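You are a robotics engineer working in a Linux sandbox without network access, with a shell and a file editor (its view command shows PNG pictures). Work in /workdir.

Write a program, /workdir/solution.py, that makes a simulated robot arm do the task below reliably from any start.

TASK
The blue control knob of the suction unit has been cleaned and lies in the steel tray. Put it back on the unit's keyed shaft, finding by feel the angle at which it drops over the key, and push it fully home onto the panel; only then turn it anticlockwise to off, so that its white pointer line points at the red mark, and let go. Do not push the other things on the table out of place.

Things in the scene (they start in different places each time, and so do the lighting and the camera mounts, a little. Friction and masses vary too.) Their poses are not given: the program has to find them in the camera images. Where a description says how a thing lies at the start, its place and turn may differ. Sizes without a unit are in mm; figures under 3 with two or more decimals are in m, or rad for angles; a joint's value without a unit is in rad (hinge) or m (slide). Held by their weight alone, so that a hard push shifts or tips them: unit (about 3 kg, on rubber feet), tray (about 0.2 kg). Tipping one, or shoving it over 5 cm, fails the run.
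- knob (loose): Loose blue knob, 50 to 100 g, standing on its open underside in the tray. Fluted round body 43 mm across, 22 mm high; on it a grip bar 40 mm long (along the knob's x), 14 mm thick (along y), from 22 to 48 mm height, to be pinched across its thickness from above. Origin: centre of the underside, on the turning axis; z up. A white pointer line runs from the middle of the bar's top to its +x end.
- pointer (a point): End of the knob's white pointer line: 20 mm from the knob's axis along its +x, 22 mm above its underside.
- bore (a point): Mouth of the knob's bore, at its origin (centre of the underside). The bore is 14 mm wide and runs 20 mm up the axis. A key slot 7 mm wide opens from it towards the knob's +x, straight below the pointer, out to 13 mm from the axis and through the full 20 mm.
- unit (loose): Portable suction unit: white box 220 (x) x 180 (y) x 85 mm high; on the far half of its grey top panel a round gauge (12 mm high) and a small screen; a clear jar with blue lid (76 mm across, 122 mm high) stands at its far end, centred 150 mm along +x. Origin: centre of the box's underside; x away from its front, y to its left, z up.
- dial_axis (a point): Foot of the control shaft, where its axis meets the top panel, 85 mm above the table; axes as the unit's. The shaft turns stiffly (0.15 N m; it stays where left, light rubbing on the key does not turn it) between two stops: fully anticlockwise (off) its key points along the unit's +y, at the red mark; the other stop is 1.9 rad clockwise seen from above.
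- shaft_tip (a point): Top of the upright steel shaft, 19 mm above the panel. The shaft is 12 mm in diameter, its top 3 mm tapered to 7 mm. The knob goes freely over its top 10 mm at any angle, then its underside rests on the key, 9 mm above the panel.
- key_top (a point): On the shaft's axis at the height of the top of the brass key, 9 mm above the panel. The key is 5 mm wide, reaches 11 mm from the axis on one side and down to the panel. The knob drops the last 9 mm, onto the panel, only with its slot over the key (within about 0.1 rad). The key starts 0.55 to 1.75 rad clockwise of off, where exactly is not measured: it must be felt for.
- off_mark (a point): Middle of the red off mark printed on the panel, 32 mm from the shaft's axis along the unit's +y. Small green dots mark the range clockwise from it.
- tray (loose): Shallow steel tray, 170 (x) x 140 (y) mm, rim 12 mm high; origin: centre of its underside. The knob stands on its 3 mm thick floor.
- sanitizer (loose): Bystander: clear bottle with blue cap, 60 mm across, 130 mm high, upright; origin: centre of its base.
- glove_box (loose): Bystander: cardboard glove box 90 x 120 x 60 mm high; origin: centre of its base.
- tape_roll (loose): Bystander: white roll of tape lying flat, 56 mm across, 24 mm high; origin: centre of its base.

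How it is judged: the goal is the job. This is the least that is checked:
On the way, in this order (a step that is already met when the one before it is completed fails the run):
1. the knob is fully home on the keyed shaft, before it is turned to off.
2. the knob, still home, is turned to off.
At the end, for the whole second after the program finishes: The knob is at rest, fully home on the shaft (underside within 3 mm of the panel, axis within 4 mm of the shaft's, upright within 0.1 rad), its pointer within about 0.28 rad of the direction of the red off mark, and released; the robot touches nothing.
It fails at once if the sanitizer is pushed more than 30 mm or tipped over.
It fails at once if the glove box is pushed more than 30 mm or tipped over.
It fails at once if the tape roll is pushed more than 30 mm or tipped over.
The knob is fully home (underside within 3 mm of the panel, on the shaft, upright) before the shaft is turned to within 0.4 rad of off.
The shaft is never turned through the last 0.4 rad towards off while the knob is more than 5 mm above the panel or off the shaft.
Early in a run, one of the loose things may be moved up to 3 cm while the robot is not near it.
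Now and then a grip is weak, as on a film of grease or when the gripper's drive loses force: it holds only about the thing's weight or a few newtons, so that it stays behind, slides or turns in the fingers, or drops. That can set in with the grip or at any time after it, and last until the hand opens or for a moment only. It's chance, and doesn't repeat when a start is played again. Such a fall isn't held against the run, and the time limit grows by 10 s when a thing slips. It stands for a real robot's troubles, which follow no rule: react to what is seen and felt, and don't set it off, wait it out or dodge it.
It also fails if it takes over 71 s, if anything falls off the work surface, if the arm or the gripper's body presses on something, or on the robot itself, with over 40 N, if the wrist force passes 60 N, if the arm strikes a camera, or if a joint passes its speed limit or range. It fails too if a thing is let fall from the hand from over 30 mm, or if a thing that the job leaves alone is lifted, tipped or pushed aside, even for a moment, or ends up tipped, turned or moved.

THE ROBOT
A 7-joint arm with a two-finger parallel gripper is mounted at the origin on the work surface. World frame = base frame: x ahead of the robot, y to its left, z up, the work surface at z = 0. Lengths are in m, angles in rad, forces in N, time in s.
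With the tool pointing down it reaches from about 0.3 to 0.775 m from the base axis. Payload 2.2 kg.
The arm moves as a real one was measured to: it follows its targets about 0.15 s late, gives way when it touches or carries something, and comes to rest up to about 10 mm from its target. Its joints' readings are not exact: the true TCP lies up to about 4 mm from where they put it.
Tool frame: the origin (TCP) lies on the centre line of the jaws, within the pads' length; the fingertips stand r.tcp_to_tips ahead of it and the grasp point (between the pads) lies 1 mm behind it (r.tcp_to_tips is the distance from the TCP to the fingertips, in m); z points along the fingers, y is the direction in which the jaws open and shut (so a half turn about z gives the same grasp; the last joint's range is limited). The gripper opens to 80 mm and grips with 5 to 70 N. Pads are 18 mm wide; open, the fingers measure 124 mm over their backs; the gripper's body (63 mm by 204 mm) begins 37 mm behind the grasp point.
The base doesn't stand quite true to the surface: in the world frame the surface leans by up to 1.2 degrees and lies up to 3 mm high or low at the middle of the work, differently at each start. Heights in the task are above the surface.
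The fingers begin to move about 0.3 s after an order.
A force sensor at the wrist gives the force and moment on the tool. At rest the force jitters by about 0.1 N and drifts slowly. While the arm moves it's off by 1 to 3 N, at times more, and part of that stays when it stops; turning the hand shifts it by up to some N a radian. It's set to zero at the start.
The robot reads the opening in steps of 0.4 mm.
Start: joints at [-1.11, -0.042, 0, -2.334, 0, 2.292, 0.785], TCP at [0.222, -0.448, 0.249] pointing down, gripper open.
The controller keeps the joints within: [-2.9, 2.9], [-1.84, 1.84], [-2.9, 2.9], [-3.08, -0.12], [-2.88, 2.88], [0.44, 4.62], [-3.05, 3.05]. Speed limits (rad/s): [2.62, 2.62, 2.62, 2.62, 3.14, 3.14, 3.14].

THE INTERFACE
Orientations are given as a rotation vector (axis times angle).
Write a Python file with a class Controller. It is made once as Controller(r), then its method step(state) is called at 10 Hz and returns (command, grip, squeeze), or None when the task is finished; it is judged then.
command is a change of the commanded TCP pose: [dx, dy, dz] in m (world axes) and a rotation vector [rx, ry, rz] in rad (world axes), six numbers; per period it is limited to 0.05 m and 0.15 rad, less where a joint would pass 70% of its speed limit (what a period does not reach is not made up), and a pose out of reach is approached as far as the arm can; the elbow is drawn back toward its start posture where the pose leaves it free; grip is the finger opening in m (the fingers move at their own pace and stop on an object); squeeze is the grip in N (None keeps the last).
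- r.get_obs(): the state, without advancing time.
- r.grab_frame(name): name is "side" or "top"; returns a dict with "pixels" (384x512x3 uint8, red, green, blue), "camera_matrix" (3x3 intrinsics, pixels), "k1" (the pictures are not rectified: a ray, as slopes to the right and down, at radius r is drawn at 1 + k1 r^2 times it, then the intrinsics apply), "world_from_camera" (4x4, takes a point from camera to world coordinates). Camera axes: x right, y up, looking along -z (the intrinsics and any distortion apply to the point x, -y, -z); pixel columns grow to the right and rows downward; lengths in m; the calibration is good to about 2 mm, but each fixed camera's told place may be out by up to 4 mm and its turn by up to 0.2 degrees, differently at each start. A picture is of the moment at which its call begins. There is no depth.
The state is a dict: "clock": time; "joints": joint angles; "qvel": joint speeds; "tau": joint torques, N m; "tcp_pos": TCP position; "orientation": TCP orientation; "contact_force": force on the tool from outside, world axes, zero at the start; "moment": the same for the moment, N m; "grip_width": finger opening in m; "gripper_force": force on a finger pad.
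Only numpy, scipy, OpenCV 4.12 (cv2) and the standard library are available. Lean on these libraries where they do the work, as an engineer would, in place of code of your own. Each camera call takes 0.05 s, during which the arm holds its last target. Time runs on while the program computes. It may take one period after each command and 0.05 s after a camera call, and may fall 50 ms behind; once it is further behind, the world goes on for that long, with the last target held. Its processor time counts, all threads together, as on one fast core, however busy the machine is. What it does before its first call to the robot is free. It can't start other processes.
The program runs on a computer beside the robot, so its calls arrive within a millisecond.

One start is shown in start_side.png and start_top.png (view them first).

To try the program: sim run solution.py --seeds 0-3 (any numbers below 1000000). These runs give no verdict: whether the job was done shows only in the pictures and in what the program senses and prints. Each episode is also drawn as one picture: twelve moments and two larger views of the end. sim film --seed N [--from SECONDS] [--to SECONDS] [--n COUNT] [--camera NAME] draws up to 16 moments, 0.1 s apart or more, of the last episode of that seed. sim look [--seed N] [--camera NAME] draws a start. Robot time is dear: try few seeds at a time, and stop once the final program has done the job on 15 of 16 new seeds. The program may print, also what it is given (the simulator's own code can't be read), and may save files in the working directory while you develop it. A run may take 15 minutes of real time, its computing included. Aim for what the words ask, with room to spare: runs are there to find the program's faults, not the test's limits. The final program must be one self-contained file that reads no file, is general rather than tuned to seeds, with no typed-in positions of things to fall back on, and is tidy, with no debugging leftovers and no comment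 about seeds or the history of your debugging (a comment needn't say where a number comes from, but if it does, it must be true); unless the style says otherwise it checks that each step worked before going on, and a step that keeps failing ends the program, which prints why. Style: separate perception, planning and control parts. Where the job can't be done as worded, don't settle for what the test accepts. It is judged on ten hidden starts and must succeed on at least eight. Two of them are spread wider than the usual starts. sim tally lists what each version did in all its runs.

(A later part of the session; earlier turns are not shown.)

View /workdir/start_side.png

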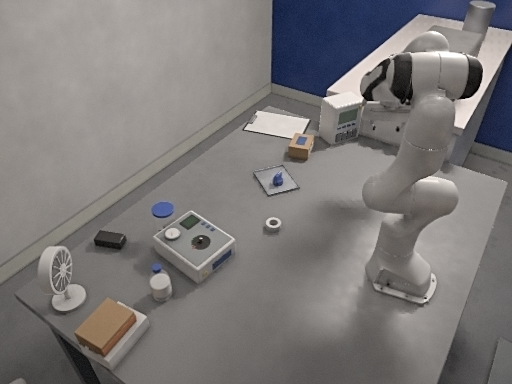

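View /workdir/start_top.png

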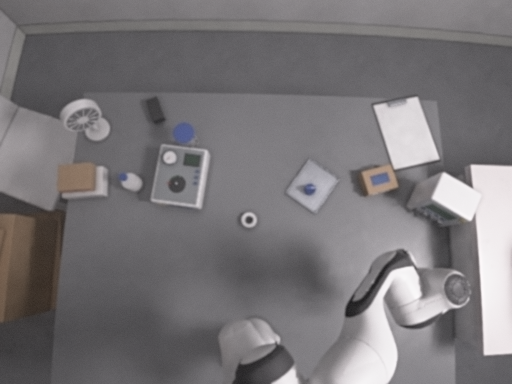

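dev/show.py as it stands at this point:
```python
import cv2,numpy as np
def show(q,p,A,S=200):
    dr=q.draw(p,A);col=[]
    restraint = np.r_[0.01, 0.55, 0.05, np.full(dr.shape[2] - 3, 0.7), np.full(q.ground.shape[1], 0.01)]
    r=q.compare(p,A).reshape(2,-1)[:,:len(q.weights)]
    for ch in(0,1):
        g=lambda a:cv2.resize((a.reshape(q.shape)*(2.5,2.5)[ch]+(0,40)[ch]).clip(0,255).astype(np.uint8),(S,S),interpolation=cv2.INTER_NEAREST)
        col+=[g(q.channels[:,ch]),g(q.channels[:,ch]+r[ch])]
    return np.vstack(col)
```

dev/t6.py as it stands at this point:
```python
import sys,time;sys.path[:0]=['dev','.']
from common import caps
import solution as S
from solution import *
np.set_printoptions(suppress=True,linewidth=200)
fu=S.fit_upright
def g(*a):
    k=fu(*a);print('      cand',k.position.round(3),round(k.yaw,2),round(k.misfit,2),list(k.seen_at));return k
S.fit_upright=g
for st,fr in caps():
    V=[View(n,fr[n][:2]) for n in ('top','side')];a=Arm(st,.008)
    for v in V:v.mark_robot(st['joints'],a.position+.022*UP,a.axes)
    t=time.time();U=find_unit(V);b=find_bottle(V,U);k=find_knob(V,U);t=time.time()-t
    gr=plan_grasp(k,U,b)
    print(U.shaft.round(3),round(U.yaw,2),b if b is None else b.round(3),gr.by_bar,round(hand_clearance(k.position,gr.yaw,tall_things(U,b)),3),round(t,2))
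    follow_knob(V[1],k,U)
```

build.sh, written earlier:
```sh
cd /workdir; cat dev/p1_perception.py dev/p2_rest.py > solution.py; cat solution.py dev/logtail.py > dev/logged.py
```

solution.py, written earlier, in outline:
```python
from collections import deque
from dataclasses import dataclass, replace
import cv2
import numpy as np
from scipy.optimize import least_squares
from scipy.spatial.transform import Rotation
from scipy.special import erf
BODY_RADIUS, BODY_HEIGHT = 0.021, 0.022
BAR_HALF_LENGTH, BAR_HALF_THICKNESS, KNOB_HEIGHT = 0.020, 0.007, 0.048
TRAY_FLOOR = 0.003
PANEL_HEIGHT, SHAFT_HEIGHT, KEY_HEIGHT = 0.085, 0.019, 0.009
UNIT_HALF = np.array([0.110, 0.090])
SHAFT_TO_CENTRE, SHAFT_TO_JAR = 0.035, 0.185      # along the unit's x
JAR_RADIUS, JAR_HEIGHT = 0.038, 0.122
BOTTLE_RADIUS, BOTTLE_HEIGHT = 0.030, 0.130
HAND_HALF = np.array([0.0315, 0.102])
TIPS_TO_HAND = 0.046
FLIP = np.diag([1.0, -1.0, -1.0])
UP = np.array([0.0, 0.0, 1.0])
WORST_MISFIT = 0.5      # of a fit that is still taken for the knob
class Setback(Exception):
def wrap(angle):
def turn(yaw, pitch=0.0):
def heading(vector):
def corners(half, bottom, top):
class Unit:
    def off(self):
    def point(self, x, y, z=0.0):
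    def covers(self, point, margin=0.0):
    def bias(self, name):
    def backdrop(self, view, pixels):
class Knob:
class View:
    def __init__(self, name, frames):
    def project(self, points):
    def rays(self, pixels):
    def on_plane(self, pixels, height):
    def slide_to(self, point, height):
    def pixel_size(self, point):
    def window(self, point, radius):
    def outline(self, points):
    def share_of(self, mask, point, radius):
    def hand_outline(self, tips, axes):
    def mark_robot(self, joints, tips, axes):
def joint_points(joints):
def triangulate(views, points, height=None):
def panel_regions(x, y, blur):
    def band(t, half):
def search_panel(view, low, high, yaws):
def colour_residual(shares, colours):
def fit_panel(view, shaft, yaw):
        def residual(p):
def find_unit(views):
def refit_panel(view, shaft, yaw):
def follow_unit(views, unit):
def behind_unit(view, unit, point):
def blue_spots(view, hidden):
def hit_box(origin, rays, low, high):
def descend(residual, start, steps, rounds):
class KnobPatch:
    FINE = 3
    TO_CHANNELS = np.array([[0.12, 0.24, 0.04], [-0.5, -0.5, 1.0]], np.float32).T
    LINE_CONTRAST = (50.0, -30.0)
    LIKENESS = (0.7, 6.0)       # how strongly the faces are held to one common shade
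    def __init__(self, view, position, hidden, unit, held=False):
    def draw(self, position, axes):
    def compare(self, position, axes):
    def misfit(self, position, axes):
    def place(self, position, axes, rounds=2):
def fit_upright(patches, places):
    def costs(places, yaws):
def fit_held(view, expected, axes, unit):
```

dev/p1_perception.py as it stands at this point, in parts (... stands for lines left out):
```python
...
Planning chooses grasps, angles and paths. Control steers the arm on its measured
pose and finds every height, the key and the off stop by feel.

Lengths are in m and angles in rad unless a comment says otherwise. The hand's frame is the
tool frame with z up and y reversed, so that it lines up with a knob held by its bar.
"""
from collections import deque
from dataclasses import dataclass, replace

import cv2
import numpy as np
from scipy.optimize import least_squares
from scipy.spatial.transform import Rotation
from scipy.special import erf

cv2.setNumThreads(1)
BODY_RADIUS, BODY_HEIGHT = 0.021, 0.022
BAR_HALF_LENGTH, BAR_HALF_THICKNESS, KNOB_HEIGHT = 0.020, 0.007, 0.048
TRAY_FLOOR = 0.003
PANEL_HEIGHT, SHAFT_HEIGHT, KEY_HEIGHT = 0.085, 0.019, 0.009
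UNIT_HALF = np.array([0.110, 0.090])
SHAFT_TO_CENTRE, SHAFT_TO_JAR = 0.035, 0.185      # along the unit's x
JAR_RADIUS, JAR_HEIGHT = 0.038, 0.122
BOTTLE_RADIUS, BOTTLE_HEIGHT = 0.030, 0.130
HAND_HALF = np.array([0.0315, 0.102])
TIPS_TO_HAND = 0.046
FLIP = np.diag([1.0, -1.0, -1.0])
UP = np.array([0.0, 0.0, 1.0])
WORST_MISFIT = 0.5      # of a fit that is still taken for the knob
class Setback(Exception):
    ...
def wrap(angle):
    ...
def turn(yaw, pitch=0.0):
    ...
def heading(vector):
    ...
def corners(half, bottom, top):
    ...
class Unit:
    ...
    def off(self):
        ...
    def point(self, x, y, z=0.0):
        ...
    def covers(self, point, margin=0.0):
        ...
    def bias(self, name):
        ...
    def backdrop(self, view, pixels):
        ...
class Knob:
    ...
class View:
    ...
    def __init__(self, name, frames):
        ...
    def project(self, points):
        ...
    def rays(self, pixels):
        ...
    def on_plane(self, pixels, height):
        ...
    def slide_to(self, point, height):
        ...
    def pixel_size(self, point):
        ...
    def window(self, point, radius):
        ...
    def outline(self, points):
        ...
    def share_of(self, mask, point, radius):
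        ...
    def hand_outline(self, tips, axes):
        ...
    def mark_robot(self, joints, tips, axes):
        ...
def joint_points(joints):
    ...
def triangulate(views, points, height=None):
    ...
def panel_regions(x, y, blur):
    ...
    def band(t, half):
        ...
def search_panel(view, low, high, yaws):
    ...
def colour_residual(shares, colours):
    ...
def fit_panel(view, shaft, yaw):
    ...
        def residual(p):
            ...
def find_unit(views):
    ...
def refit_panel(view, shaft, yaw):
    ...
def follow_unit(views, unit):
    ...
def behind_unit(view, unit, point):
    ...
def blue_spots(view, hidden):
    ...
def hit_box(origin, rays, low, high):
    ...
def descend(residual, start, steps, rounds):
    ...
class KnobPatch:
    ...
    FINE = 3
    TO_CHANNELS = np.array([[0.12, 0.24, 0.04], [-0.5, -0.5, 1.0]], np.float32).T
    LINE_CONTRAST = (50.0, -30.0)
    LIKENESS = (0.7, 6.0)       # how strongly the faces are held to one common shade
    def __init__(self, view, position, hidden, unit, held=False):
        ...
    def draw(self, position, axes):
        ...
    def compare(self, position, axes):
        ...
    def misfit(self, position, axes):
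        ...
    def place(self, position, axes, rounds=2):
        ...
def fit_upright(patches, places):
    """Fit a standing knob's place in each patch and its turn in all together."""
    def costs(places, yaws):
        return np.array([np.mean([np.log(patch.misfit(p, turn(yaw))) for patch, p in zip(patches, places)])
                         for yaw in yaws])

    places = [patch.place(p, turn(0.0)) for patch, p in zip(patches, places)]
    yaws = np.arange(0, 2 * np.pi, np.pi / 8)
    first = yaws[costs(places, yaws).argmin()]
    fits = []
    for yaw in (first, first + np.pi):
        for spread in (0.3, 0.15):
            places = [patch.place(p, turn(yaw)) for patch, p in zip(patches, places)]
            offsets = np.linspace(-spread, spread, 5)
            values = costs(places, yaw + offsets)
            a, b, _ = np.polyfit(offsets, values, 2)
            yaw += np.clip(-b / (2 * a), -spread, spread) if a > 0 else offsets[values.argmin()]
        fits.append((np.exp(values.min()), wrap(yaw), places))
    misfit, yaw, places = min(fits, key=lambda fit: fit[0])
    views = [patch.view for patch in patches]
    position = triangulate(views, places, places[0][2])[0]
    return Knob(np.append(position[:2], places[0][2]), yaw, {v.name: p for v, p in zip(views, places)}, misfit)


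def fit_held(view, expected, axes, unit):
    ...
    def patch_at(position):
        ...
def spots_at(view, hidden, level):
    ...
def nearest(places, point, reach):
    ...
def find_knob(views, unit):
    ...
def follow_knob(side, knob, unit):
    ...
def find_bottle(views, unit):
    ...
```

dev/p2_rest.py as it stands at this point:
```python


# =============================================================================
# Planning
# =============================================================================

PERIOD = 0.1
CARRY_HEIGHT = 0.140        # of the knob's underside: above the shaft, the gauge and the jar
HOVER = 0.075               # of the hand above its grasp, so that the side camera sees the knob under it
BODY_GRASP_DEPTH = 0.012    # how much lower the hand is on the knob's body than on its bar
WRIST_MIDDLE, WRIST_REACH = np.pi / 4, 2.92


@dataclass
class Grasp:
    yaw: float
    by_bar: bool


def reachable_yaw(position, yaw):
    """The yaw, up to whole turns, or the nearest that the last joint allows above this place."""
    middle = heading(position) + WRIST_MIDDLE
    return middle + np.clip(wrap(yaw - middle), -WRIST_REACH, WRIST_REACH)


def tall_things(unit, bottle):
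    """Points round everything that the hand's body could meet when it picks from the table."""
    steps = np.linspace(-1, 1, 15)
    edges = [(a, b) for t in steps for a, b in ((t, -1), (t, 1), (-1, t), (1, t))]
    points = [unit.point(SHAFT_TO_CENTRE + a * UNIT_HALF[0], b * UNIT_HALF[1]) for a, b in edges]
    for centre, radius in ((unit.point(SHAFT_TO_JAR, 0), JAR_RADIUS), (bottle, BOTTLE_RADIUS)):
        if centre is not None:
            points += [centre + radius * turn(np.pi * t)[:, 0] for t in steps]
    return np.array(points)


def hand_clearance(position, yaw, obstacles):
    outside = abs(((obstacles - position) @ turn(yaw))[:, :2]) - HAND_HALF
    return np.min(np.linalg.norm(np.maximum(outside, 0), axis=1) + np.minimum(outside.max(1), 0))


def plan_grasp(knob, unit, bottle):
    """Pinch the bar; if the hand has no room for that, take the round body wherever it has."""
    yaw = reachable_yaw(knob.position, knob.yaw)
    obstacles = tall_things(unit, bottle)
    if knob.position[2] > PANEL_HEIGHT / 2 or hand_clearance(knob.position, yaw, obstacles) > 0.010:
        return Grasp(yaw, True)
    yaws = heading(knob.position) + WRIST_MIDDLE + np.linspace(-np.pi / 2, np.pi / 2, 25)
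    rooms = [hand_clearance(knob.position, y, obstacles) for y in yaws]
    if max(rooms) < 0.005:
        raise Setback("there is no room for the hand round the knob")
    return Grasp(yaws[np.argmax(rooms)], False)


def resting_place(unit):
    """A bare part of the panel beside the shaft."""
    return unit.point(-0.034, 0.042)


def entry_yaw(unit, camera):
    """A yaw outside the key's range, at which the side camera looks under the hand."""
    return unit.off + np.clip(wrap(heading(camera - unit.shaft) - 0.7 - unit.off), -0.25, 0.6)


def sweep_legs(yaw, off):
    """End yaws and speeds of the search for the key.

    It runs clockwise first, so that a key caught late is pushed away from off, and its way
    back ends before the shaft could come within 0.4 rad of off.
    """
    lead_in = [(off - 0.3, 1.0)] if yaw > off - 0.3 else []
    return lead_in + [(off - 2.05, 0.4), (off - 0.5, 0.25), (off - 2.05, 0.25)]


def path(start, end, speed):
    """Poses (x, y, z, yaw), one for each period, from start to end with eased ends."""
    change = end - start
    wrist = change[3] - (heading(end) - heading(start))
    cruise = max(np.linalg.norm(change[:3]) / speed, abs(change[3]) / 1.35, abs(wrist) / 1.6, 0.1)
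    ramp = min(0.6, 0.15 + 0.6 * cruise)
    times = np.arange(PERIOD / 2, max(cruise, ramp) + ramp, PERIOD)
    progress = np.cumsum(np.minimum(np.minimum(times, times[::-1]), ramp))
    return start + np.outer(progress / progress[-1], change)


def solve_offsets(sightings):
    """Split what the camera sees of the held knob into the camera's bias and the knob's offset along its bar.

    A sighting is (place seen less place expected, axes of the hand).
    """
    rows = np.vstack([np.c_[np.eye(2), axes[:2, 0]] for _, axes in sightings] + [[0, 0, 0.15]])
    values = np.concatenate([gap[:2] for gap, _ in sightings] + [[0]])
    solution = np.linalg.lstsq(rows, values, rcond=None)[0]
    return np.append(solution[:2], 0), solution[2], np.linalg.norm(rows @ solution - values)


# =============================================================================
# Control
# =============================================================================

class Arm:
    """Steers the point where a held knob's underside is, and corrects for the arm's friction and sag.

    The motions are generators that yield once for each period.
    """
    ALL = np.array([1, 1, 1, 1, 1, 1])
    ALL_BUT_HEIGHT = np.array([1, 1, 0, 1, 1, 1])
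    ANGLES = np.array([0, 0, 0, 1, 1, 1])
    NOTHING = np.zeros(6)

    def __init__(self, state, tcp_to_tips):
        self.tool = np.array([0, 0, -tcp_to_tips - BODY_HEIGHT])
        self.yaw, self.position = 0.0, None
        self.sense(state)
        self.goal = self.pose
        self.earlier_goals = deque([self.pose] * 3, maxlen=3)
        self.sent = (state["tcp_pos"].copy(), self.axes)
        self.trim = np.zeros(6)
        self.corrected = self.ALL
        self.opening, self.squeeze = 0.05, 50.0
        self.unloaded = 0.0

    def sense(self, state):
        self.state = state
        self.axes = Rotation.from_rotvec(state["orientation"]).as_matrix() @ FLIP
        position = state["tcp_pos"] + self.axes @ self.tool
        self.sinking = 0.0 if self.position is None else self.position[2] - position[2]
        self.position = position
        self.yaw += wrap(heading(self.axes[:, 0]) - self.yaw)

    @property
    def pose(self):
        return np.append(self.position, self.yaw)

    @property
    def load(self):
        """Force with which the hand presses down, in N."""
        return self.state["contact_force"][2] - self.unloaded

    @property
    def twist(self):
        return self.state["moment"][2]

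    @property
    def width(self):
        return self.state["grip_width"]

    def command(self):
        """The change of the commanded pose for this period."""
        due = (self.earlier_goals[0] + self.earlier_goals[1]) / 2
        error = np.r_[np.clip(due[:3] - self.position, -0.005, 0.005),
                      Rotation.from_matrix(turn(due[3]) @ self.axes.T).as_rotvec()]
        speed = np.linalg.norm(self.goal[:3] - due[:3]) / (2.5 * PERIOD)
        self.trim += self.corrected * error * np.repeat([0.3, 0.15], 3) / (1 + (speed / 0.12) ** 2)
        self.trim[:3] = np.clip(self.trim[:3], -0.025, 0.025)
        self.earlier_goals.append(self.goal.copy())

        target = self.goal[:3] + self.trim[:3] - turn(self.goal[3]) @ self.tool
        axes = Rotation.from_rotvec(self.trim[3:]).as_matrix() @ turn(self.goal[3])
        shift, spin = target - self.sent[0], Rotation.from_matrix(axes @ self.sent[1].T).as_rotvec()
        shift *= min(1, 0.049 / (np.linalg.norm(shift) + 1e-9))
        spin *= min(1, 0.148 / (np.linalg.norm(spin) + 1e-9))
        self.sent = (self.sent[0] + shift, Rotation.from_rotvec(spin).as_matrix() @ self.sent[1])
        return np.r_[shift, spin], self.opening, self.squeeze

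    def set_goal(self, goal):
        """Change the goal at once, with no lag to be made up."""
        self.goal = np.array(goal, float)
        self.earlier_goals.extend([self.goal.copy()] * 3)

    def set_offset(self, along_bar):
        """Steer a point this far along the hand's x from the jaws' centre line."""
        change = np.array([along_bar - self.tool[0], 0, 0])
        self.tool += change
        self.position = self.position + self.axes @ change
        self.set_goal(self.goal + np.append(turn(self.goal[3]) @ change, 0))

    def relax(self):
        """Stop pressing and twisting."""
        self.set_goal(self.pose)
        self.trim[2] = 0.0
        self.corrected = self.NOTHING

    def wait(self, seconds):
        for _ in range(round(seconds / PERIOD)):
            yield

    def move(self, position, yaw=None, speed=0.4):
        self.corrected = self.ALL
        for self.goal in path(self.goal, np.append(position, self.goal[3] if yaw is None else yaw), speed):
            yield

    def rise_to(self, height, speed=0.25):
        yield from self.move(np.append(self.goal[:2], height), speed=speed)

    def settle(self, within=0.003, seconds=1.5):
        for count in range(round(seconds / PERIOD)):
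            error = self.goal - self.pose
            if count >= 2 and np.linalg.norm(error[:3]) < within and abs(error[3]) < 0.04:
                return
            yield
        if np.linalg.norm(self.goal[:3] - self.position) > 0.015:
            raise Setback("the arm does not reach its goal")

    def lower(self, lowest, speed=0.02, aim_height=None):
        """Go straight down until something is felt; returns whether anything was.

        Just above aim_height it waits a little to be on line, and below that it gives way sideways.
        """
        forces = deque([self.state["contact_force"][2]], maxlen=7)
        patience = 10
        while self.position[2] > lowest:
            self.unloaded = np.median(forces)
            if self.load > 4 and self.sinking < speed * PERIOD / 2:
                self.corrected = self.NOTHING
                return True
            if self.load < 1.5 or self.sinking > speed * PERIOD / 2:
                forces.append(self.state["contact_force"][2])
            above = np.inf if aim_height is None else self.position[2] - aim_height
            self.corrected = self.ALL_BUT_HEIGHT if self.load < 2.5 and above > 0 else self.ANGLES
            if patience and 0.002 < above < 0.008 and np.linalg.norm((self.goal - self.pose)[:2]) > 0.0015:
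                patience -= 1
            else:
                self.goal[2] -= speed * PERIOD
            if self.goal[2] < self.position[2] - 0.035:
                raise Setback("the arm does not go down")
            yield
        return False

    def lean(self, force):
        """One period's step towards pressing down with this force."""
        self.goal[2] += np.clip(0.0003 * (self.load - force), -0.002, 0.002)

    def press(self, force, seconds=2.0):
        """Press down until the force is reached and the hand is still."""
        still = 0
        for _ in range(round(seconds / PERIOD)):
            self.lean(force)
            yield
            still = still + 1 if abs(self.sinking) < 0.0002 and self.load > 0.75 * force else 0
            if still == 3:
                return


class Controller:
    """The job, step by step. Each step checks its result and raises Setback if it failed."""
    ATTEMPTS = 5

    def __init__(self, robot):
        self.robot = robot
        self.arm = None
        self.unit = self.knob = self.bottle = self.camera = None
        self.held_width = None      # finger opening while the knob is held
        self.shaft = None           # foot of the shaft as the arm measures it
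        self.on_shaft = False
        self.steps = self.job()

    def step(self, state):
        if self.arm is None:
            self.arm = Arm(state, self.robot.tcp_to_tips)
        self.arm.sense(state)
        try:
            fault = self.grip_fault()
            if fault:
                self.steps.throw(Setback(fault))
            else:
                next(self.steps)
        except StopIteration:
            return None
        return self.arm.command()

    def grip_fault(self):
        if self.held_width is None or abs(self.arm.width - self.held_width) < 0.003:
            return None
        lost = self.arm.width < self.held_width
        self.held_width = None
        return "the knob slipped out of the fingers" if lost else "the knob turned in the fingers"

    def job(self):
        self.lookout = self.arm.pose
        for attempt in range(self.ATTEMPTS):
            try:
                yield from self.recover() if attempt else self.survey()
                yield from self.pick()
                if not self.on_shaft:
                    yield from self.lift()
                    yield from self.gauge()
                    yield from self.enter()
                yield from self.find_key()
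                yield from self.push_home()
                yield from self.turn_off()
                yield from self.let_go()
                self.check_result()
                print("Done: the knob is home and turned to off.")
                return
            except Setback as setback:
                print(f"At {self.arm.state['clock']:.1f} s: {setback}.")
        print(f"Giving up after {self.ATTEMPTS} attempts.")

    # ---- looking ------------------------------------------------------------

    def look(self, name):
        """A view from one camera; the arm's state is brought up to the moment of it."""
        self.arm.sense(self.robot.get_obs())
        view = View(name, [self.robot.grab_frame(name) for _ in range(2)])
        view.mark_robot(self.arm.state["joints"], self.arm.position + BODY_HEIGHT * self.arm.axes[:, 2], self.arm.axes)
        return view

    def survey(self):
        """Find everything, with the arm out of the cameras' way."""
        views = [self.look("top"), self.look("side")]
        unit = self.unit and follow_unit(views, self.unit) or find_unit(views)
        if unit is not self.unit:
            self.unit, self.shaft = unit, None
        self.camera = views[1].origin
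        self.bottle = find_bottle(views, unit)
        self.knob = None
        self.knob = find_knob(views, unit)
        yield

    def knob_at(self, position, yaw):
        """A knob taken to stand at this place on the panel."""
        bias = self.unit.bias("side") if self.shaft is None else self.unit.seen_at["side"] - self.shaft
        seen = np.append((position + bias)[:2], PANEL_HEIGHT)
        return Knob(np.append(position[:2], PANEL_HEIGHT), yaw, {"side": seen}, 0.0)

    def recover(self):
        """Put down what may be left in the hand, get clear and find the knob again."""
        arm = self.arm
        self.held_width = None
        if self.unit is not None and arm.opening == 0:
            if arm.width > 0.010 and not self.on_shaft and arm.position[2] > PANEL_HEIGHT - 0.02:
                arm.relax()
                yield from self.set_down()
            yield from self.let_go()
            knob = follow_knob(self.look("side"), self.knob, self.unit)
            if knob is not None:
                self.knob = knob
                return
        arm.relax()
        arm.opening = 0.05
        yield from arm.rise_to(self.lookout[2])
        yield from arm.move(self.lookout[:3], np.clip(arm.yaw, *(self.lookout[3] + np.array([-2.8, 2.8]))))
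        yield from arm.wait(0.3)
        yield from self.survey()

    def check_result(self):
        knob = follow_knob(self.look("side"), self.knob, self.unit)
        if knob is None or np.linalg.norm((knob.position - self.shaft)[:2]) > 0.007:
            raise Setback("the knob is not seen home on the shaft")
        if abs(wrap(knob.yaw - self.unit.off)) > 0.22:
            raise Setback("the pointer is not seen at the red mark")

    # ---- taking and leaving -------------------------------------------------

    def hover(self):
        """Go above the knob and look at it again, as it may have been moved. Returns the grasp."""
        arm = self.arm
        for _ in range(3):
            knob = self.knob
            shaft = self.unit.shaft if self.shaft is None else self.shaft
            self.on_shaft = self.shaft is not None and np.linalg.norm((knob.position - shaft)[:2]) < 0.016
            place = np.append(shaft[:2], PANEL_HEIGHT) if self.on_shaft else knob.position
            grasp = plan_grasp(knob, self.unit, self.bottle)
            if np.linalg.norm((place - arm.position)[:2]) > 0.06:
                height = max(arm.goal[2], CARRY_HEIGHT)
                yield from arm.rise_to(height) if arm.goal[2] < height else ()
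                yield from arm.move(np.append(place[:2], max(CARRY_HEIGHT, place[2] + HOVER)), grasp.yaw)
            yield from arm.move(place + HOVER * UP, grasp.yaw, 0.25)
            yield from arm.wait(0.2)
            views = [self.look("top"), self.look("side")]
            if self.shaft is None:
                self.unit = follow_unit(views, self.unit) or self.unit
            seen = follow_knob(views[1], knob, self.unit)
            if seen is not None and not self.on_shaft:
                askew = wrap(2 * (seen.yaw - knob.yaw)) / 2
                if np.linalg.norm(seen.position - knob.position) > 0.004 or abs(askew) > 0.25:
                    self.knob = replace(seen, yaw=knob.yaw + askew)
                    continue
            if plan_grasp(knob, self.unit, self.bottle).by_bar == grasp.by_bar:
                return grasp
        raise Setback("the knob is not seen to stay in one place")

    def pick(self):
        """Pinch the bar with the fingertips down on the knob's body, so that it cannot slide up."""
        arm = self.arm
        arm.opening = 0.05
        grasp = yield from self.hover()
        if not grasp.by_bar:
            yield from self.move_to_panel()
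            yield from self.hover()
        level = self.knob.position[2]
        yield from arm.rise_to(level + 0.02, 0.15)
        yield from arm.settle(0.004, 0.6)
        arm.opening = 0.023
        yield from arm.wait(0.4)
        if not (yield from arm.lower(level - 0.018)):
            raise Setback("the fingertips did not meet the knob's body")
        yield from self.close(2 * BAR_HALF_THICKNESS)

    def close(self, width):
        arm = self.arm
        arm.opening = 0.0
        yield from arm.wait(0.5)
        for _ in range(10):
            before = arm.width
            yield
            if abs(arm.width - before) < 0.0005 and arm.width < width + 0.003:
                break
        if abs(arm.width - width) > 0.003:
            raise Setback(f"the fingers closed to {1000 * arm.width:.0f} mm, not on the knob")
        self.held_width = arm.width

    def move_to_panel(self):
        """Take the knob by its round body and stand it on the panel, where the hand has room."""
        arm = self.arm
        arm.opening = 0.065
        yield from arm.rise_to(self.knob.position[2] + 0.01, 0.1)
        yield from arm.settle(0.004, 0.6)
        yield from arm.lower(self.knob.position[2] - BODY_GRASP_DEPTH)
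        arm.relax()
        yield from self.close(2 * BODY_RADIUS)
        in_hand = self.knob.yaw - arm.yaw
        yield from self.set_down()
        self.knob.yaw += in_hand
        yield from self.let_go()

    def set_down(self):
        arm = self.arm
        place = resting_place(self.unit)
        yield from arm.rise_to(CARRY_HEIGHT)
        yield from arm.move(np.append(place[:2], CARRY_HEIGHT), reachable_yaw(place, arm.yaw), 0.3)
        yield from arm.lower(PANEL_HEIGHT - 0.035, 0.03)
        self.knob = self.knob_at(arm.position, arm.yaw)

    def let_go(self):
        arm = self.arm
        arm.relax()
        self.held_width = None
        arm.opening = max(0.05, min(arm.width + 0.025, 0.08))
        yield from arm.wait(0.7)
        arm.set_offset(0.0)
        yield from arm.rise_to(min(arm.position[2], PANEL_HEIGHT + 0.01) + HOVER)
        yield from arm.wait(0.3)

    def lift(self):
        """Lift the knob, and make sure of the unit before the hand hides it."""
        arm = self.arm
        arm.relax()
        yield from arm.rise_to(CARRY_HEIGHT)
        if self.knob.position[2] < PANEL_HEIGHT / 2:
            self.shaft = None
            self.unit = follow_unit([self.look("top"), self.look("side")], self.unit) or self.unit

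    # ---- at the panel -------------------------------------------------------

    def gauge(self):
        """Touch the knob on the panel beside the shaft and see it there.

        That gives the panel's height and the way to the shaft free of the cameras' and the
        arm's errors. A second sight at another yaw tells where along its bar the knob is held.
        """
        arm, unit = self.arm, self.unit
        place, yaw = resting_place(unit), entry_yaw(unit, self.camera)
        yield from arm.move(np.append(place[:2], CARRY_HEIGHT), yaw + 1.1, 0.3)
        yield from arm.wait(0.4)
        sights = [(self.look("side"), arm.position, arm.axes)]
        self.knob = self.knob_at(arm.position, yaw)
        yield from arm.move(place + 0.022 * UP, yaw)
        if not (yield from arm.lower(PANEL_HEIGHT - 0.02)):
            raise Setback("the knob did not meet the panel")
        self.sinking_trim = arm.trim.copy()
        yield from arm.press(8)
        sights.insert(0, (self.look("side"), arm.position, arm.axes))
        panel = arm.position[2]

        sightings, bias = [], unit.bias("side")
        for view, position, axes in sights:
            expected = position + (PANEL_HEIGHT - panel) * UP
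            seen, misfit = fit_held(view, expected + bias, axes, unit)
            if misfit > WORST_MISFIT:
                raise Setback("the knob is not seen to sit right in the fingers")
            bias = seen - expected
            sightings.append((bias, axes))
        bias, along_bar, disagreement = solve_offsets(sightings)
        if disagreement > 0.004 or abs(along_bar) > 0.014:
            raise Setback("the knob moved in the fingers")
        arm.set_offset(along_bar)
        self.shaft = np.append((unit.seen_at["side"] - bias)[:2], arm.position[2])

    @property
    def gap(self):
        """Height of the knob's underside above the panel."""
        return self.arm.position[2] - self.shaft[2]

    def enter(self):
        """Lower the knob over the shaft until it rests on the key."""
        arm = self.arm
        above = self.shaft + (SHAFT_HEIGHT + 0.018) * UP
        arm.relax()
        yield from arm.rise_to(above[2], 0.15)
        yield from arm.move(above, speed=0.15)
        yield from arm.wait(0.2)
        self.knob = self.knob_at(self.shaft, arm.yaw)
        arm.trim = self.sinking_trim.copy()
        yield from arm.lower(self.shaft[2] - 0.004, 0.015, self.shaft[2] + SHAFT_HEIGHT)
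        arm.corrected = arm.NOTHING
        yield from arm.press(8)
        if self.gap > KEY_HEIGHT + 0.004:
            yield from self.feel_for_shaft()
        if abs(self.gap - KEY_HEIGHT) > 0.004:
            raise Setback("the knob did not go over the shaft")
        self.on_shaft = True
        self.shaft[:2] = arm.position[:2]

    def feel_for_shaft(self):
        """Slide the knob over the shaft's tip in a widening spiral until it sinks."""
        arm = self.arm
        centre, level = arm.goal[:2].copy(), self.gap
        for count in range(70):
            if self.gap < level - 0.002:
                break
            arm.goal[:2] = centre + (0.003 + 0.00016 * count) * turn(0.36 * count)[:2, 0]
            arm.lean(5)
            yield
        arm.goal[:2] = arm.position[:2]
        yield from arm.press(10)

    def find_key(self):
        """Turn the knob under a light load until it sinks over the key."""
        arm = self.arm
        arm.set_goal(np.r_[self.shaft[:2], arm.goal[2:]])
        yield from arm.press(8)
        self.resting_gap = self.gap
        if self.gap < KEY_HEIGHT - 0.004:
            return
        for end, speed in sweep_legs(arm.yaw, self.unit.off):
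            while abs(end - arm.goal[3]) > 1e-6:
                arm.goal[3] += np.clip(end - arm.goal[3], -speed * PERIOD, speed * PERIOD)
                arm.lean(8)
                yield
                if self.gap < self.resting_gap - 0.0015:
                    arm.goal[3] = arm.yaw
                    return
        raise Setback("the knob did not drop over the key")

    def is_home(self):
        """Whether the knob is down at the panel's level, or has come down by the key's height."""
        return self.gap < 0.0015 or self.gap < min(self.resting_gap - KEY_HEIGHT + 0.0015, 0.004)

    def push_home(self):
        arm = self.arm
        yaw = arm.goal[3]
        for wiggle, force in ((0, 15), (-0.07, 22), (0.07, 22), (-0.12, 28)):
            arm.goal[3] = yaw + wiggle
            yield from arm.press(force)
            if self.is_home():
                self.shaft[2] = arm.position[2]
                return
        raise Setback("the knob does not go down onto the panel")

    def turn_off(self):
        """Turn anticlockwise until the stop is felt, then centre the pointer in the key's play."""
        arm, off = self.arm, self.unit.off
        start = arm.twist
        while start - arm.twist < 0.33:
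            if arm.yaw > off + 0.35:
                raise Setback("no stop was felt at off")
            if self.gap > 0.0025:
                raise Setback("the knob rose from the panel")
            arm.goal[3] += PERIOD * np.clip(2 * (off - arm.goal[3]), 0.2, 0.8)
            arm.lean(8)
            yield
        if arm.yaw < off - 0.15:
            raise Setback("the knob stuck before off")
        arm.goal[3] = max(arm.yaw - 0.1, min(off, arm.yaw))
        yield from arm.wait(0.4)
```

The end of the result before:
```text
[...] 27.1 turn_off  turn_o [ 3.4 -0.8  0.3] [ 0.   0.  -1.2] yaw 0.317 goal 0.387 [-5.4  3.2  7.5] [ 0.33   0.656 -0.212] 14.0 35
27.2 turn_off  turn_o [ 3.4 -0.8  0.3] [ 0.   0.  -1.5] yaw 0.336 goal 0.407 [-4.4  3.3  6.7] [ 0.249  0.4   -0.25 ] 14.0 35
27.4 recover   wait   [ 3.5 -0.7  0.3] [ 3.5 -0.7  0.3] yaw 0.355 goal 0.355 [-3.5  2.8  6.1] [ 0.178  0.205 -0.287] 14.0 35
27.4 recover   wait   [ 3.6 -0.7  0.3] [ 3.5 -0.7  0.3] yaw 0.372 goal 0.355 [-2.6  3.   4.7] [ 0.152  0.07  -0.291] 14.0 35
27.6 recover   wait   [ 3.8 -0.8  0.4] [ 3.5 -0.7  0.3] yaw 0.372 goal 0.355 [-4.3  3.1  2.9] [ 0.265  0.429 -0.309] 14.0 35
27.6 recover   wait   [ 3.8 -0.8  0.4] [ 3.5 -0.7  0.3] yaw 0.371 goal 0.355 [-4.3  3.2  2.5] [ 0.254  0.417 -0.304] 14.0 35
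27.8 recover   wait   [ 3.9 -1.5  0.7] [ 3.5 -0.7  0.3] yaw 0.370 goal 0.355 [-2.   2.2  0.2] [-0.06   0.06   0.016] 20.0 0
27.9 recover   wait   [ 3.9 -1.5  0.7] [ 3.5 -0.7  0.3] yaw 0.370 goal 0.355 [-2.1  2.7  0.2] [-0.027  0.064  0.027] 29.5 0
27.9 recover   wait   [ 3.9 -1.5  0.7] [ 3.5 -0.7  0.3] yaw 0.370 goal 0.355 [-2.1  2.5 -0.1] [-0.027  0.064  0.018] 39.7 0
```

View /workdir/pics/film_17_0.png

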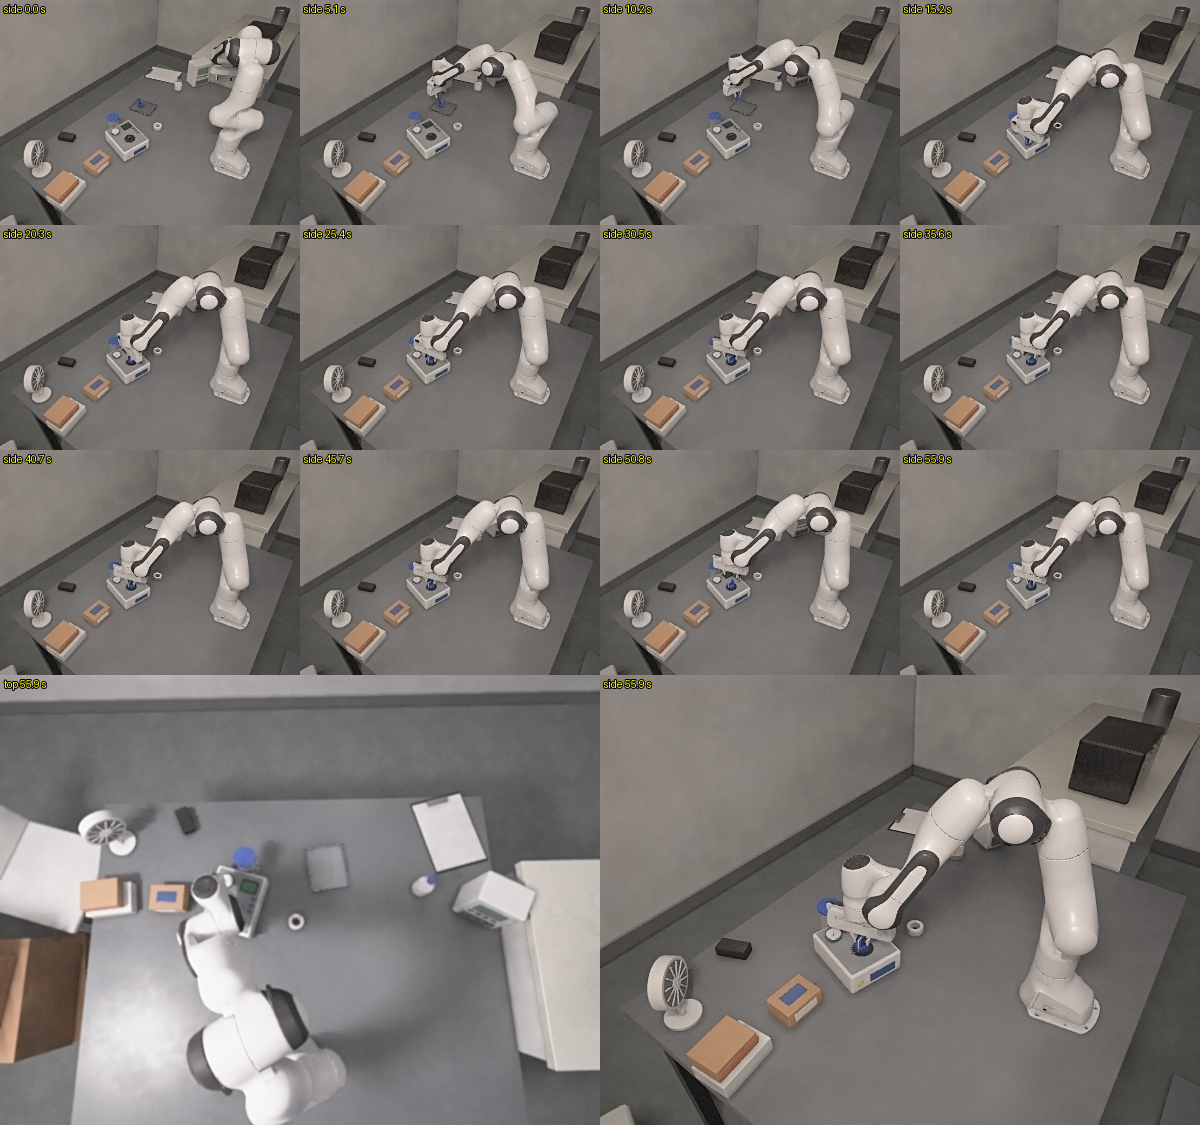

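```bash
cd /workdir; cat > dev/replay.py <<'E'
import sys,glob,pickle,time;sys.path[:0]=['/workdir/dev','/workdir']
import solution as S
from solution import *
from show import show
np.set_printoptions(suppress=True,linewidth=200)
def load(k):
    log,vs,sh=pickle.load(open(glob.glob('/workdir/data/run*'+k+'*')[0],'rb'));out=[]
    for d in vs:
        v=View.__new__(View);v.__dict__=dict(d);v.image=np.float32(d['image'])/2;v.behind_hand=v.behind_arm=np.zeros((384,512),np.uint8)
        v.arm=a=Arm(d['state'],.008);v.mark_robot(d['state']['joints'],a.position+BODY_HEIGHT*a.axes[:,2],a.axes);out.append(v)
    U=find_unit(out[:2])
    L=[v for v in out if v.fn=='lift'][:2]
    U2=(follow_unit(L,U) if L else None) or U
    return log,out,sh,U,U2
E
cat > dev/t7.py <<'E'
from replay import *
T=[]
for k in ('52473536','70046045'):
    log,V,sh,U0,U=load(k)
    for v in [v for v in V if v.fn in('recover','check_result')][:2]:
        kn=Knob(U.shaft,0,{'side':U.seen_at['side']},0);f=follow_knob(v,kn,U);p=f.seen_at['side']
        q=KnobPatch(v,p,v.behind_hand,U)
        print(wrap(f.yaw-U.off),p-U.seen_at['side'],np.round([q.misfit(q.place(p,turn(U.off+a)),turn(U.off+a)) for a in np.r_[np.arange(-.2,.81,.1),np.arange(0,.81,.2)+np.pi]],3))
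        w=v.window(p+.022*UP,.046)
        T.append(np.vstack([cv2.resize(v.image[w][...,::-1]*1.5,(200,200),interpolation=cv2.INTER_NEAREST).clip(0,255).astype(np.uint8),cv2.cvtColor(show(q,p,turn(U.off+.3)),cv2.COLOR_GRAY2BGR)]))
cv2.imwrite('/tmp/m.png',np.hstack(T))
E
python3 dev/t7.py
```

View /tmp/m.png

```text
-2.5539923721573627 [-0.00252542  0.00028914 -0.        ] [0.149 0.126 0.101 0.085 0.082 0.114 0.131 0.126 0.121 0.13  0.144 0.141 0.129 0.134 0.12  0.139]
-2.565789956780484 [-0.00263055  0.00090354 -0.        ] [0.154 0.131 0.095 0.077 0.069 0.093 0.121 0.115 0.112 0.126 0.149 0.139 0.119 0.123 0.108 0.141]
0.23310825632332977 [ 0.00049518  0.00182576 -0.        ] [0.19  0.184 0.168 0.131 0.112 0.113 0.14  0.162 0.174 0.182 0.193 0.164 0.139 0.145 0.165 0.183]
0.21982761354819091 [ 0.00047836  0.00168089 -0.        ] [0.19  0.181 0.163 0.13  0.115 0.114 0.148 0.162 0.17  0.177 0.184 0.16  0.135 0.143 0.158 0.176]
```

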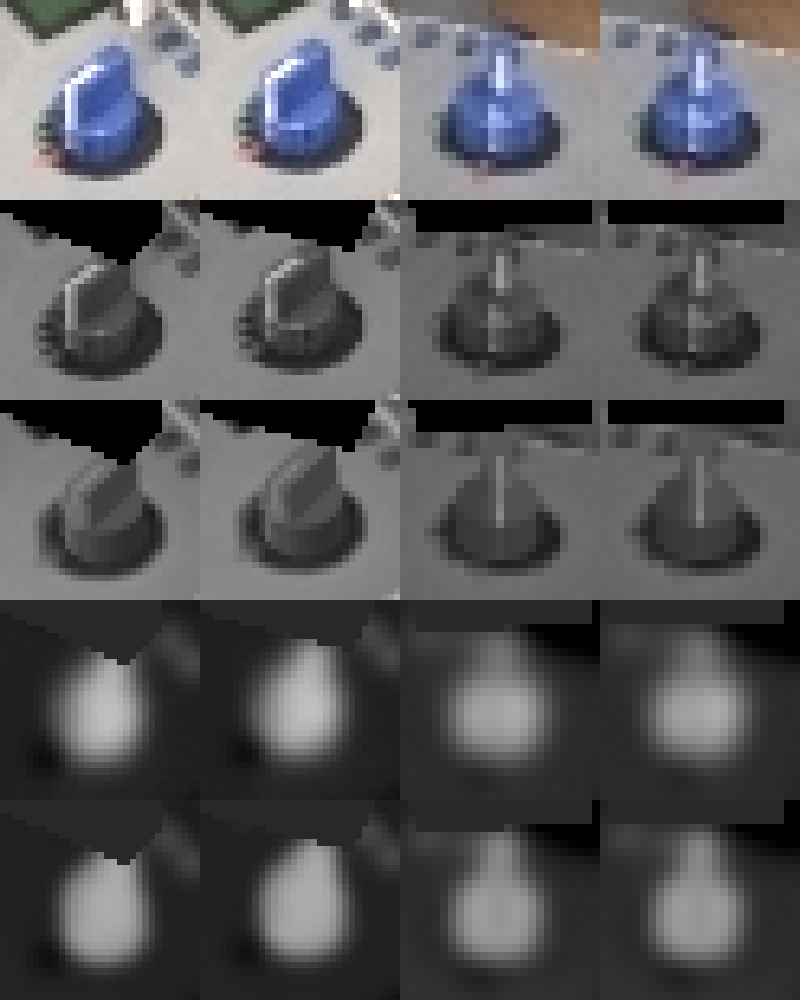

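```bash
cd /workdir; python3 - <<'E'
s=open('dev/p1_perception.py').read()
i=s.index("    def costs(places, yaws):");j=s.index("    views = [patch.view for patch in patches]")
s=s[:i]+'''    def fit_at(yaw, places):
        places = [patch.place(p, turn(yaw), 1) for patch, p in zip(patches, places)]
        return np.sqrt(np.prod([patch.misfit(p, turn(yaw)) ** (2 / len(patches)) for patch, p in zip(patches, places)])), yaw, places

    def best_of(fits):
        return min(fits, key=lambda fit: fit[0])

    places = best_of([fit_at(yaw, fit_at(yaw, places)[2]) for yaw in np.arange(4) * np.pi / 4])[2]
    coarse = [fit_at(yaw, places) for yaw in np.arange(24) * np.pi / 12]
    first = best_of(coarse)
    second = best_of([fit for fit in coarse if abs(wrap(fit[1] - first[1])) > 0.6])
    misfit, yaw, places = best_of([fit_at(yaw + step, places) for _, yaw, places in (first, second)
                                   for step in np.linspace(-0.18, 0.18, 7)])
'''+s[j:]
s=s.replace("return np.sqrt(np.prod([patch.misfit(p, turn(yaw)) ** (2 / len(patches)) for patch, p in zip(patches, places)])), yaw, places","return gmean([patch.misfit(p, turn(yaw)) for patch, p in zip(patches, places)]), yaw, places")
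s=s.replace("gmean([patch.misfit(p, turn(yaw)) for patch, p in zip(patches, places)])","geometric_mean(patch.misfit(p, turn(yaw)) for patch, p in zip(patches, places))")
s=s.replace("from dataclasses import dataclass, replace\n","from dataclasses import dataclass, replace\nfrom statistics import geometric_mean\n")
s=s.replace("places[0][2]), yaw, {v.name","places[0][2]), wrap(yaw), {v.name")
open('dev/p1_perception.py','w').write(s)

s=open('dev/p2_rest.py').read()
s=s.replace('''    lead_in = [(off - 0.3, 1.0)] if yaw > off - 0.3 else []
    return lead_in + [(off - 2.05, 0.4), (off - 0.5, 0.25), (off - 2.05, 0.25)]''','''    lead_in = [(off - 0.15, 0.8)] if yaw > off - 0.15 else []
    return lead_in + [(off - 2.05, 0.4), (off - 0.6, 0.3)]''')
s=s.replace("-0.25, 0.6)","-0.1, 0.6)")
s=s.replace("WRIST_MIDDLE, WRIST_REACH","KEY_PLAY = 0.3              # turn of the seated knob, either way, before it bears hard on the key\nWRIST_MIDDLE, WRIST_REACH",1)
i=s.index("    def find_key(self):")
s=s[:i]+'''    def find_key(self):
        """Turn the knob under a light load until it sinks over the key."""
        arm = self.arm
        arm.set_goal(np.r_[self.shaft[:2], arm.goal[2:]])
        yield from arm.press(8)
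        self.resting_gap = self.gap
        if self.gap < KEY_HEIGHT - 0.004:
            return
        for end, speed in sweep_legs(arm.yaw, self.unit.off):
            direction = np.sign(end - arm.goal[3])
            while (end - arm.goal[3]) * direction > 0:
                arm.goal[3] += direction * speed * PERIOD
                arm.lean(8)
                yield
                if self.gap < self.resting_gap - 0.0025:
                    arm.goal[3] = arm.yaw + direction * KEY_PLAY / 2    # it starts to sink at the edge of the slot
                    return
        raise Setback("the knob did not drop over the key")

    def is_home(self):
        """Whether the knob is down at the panel's level, or has come down by the key's height."""
        return self.gap < 0.001 or self.gap < min(self.resting_gap - KEY_HEIGHT + 0.0015, 0.0035)

    def push_home(self):
        arm = self.arm
        yaw = arm.goal[3]
        for wiggle, force in ((0, 15), (-0.1, 22), (0.05, 22), (-0.2, 28)):
            arm.goal[3] = yaw + wiggle
            yield from arm.press(force)
            if self.is_home():
                self.shaft[2] = arm.position[2]
                return
        raise Setback("the knob does not go down onto the panel")

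    def turn_off(self):
        """Turn anticlockwise until the stop is felt, then back through the key's play to the mark."""
        arm, off = self.arm, self.unit.off
        while arm.twist < 0.3 or arm.yaw < off + KEY_PLAY / 2:
            if arm.twist > 0.6:
                raise Setback("the knob stuck before off")
            if arm.yaw > off + 2 * KEY_PLAY:
                raise Setback("no stop was felt at off")
            if self.gap > 0.002:
                raise Setback("the knob rose from the panel")
            arm.goal[3] += PERIOD * np.clip(2 * (off + KEY_PLAY - arm.goal[3]), 0.2, 0.8)
            arm.lean(6)
            yield
        while arm.goal[3] > off:
            arm.goal[3] = max(arm.goal[3] - 0.6 * PERIOD, off)
            arm.lean(4)
            yield
        yield from arm.wait(0.4)
'''
s=s.replace('''    def twist(self):
        return self.state["moment"][2]''','''    def twist(self):
        """Moment with which the hand turns anticlockwise, in N m."""
        return self.untwisted - self.state["moment"][2]''')
s=s.replace("        self.unloaded = 0.0\n","        self.unloaded = self.untwisted = 0.0    # what the sensor reads with the hand free\n")
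s=s.replace("        patience = 10\n","        patience, self.untwisted = 10, self.state[\"moment\"][2]\n")
open('dev/p2_rest.py','w').write(s)
E
sh dev/build.sh; python3 dev/t7.py | cut -c1-60; OMP_NUM_THREADS=1 python3 dev/t6.py | head -21
```

```text
0.14033544044029167 [-0.00176659  0.00174846 -0.        ] [0
0.20033544044029217 [-0.00111164  0.0021222  -0.        ] [0
0.19686225688265102 [ 0.00027261  0.00190118 -0.        ] [0
0.19686225688265102 [ 0.00002695  0.00194285 -0.        ] [0
      cand [0.502 0.339 0.003] 2.15 0.06 ['top', 'side']
[ 0.461 -0.174  0.085] 0.27 [0.56  0.493 0.122] True 0.043 0.71
      cand [0.503 0.335 0.003] 2.15 0.07 ['side']
      cand [ 0.689 -0.123  0.003] 2.94 0.08 ['top', 'side']
[0.493 0.242 0.085] -0.29 [ 0.575 -0.469  0.122] True 0.15 0.56
      cand [ 0.68  -0.117  0.003] 2.88 0.07 ['side']
      cand [0.608 0.164 0.003] 2.5 0.08 ['top', 'side']
[ 0.608 -0.24   0.085] -0.13 [ 0.586 -0.46   0.122] True 0.207 0.7
      cand [0.607 0.165 0.003] 2.44 0.07 ['side']
      cand [0.62  0.128 0.003] 0.93 0.11 ['top', 'side']
[ 0.577 -0.1    0.085] 0.04 [ 0.6   -0.462  0.122] True 0.048 0.62
      cand [0.621 0.128 0.003] 0.93 0.1 ['side']
      cand [ 0.52  -0.076  0.003] -0.93 0.09 ['top', 'side']
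[0.643 0.226 0.085] -0.24 [0.619 0.467 0.122] True 0.134 0.56
      cand [ 0.519 -0.071  0.003] -0.87 0.08 ['side']
      cand [ 0.552 -0.256  0.003] -0.52 0.09 ['top', 'side']
[0.543 0.309 0.085] -0.25 [0.63  0.48  0.122] True 0.349 0.58
      cand [ 0.55  -0.25   0.003] -0.46 0.13 ['side']
      cand [ 0.616 -0.182  0.003] -2.88 0.07 ['top', 'side']
[0.552 0.279 0.085] -0.07 [0.559 0.444 0.122] True 0.259 0.66
      cand [ 0.617 -0.183  0.003] -2.8 0.09 ['side']
```

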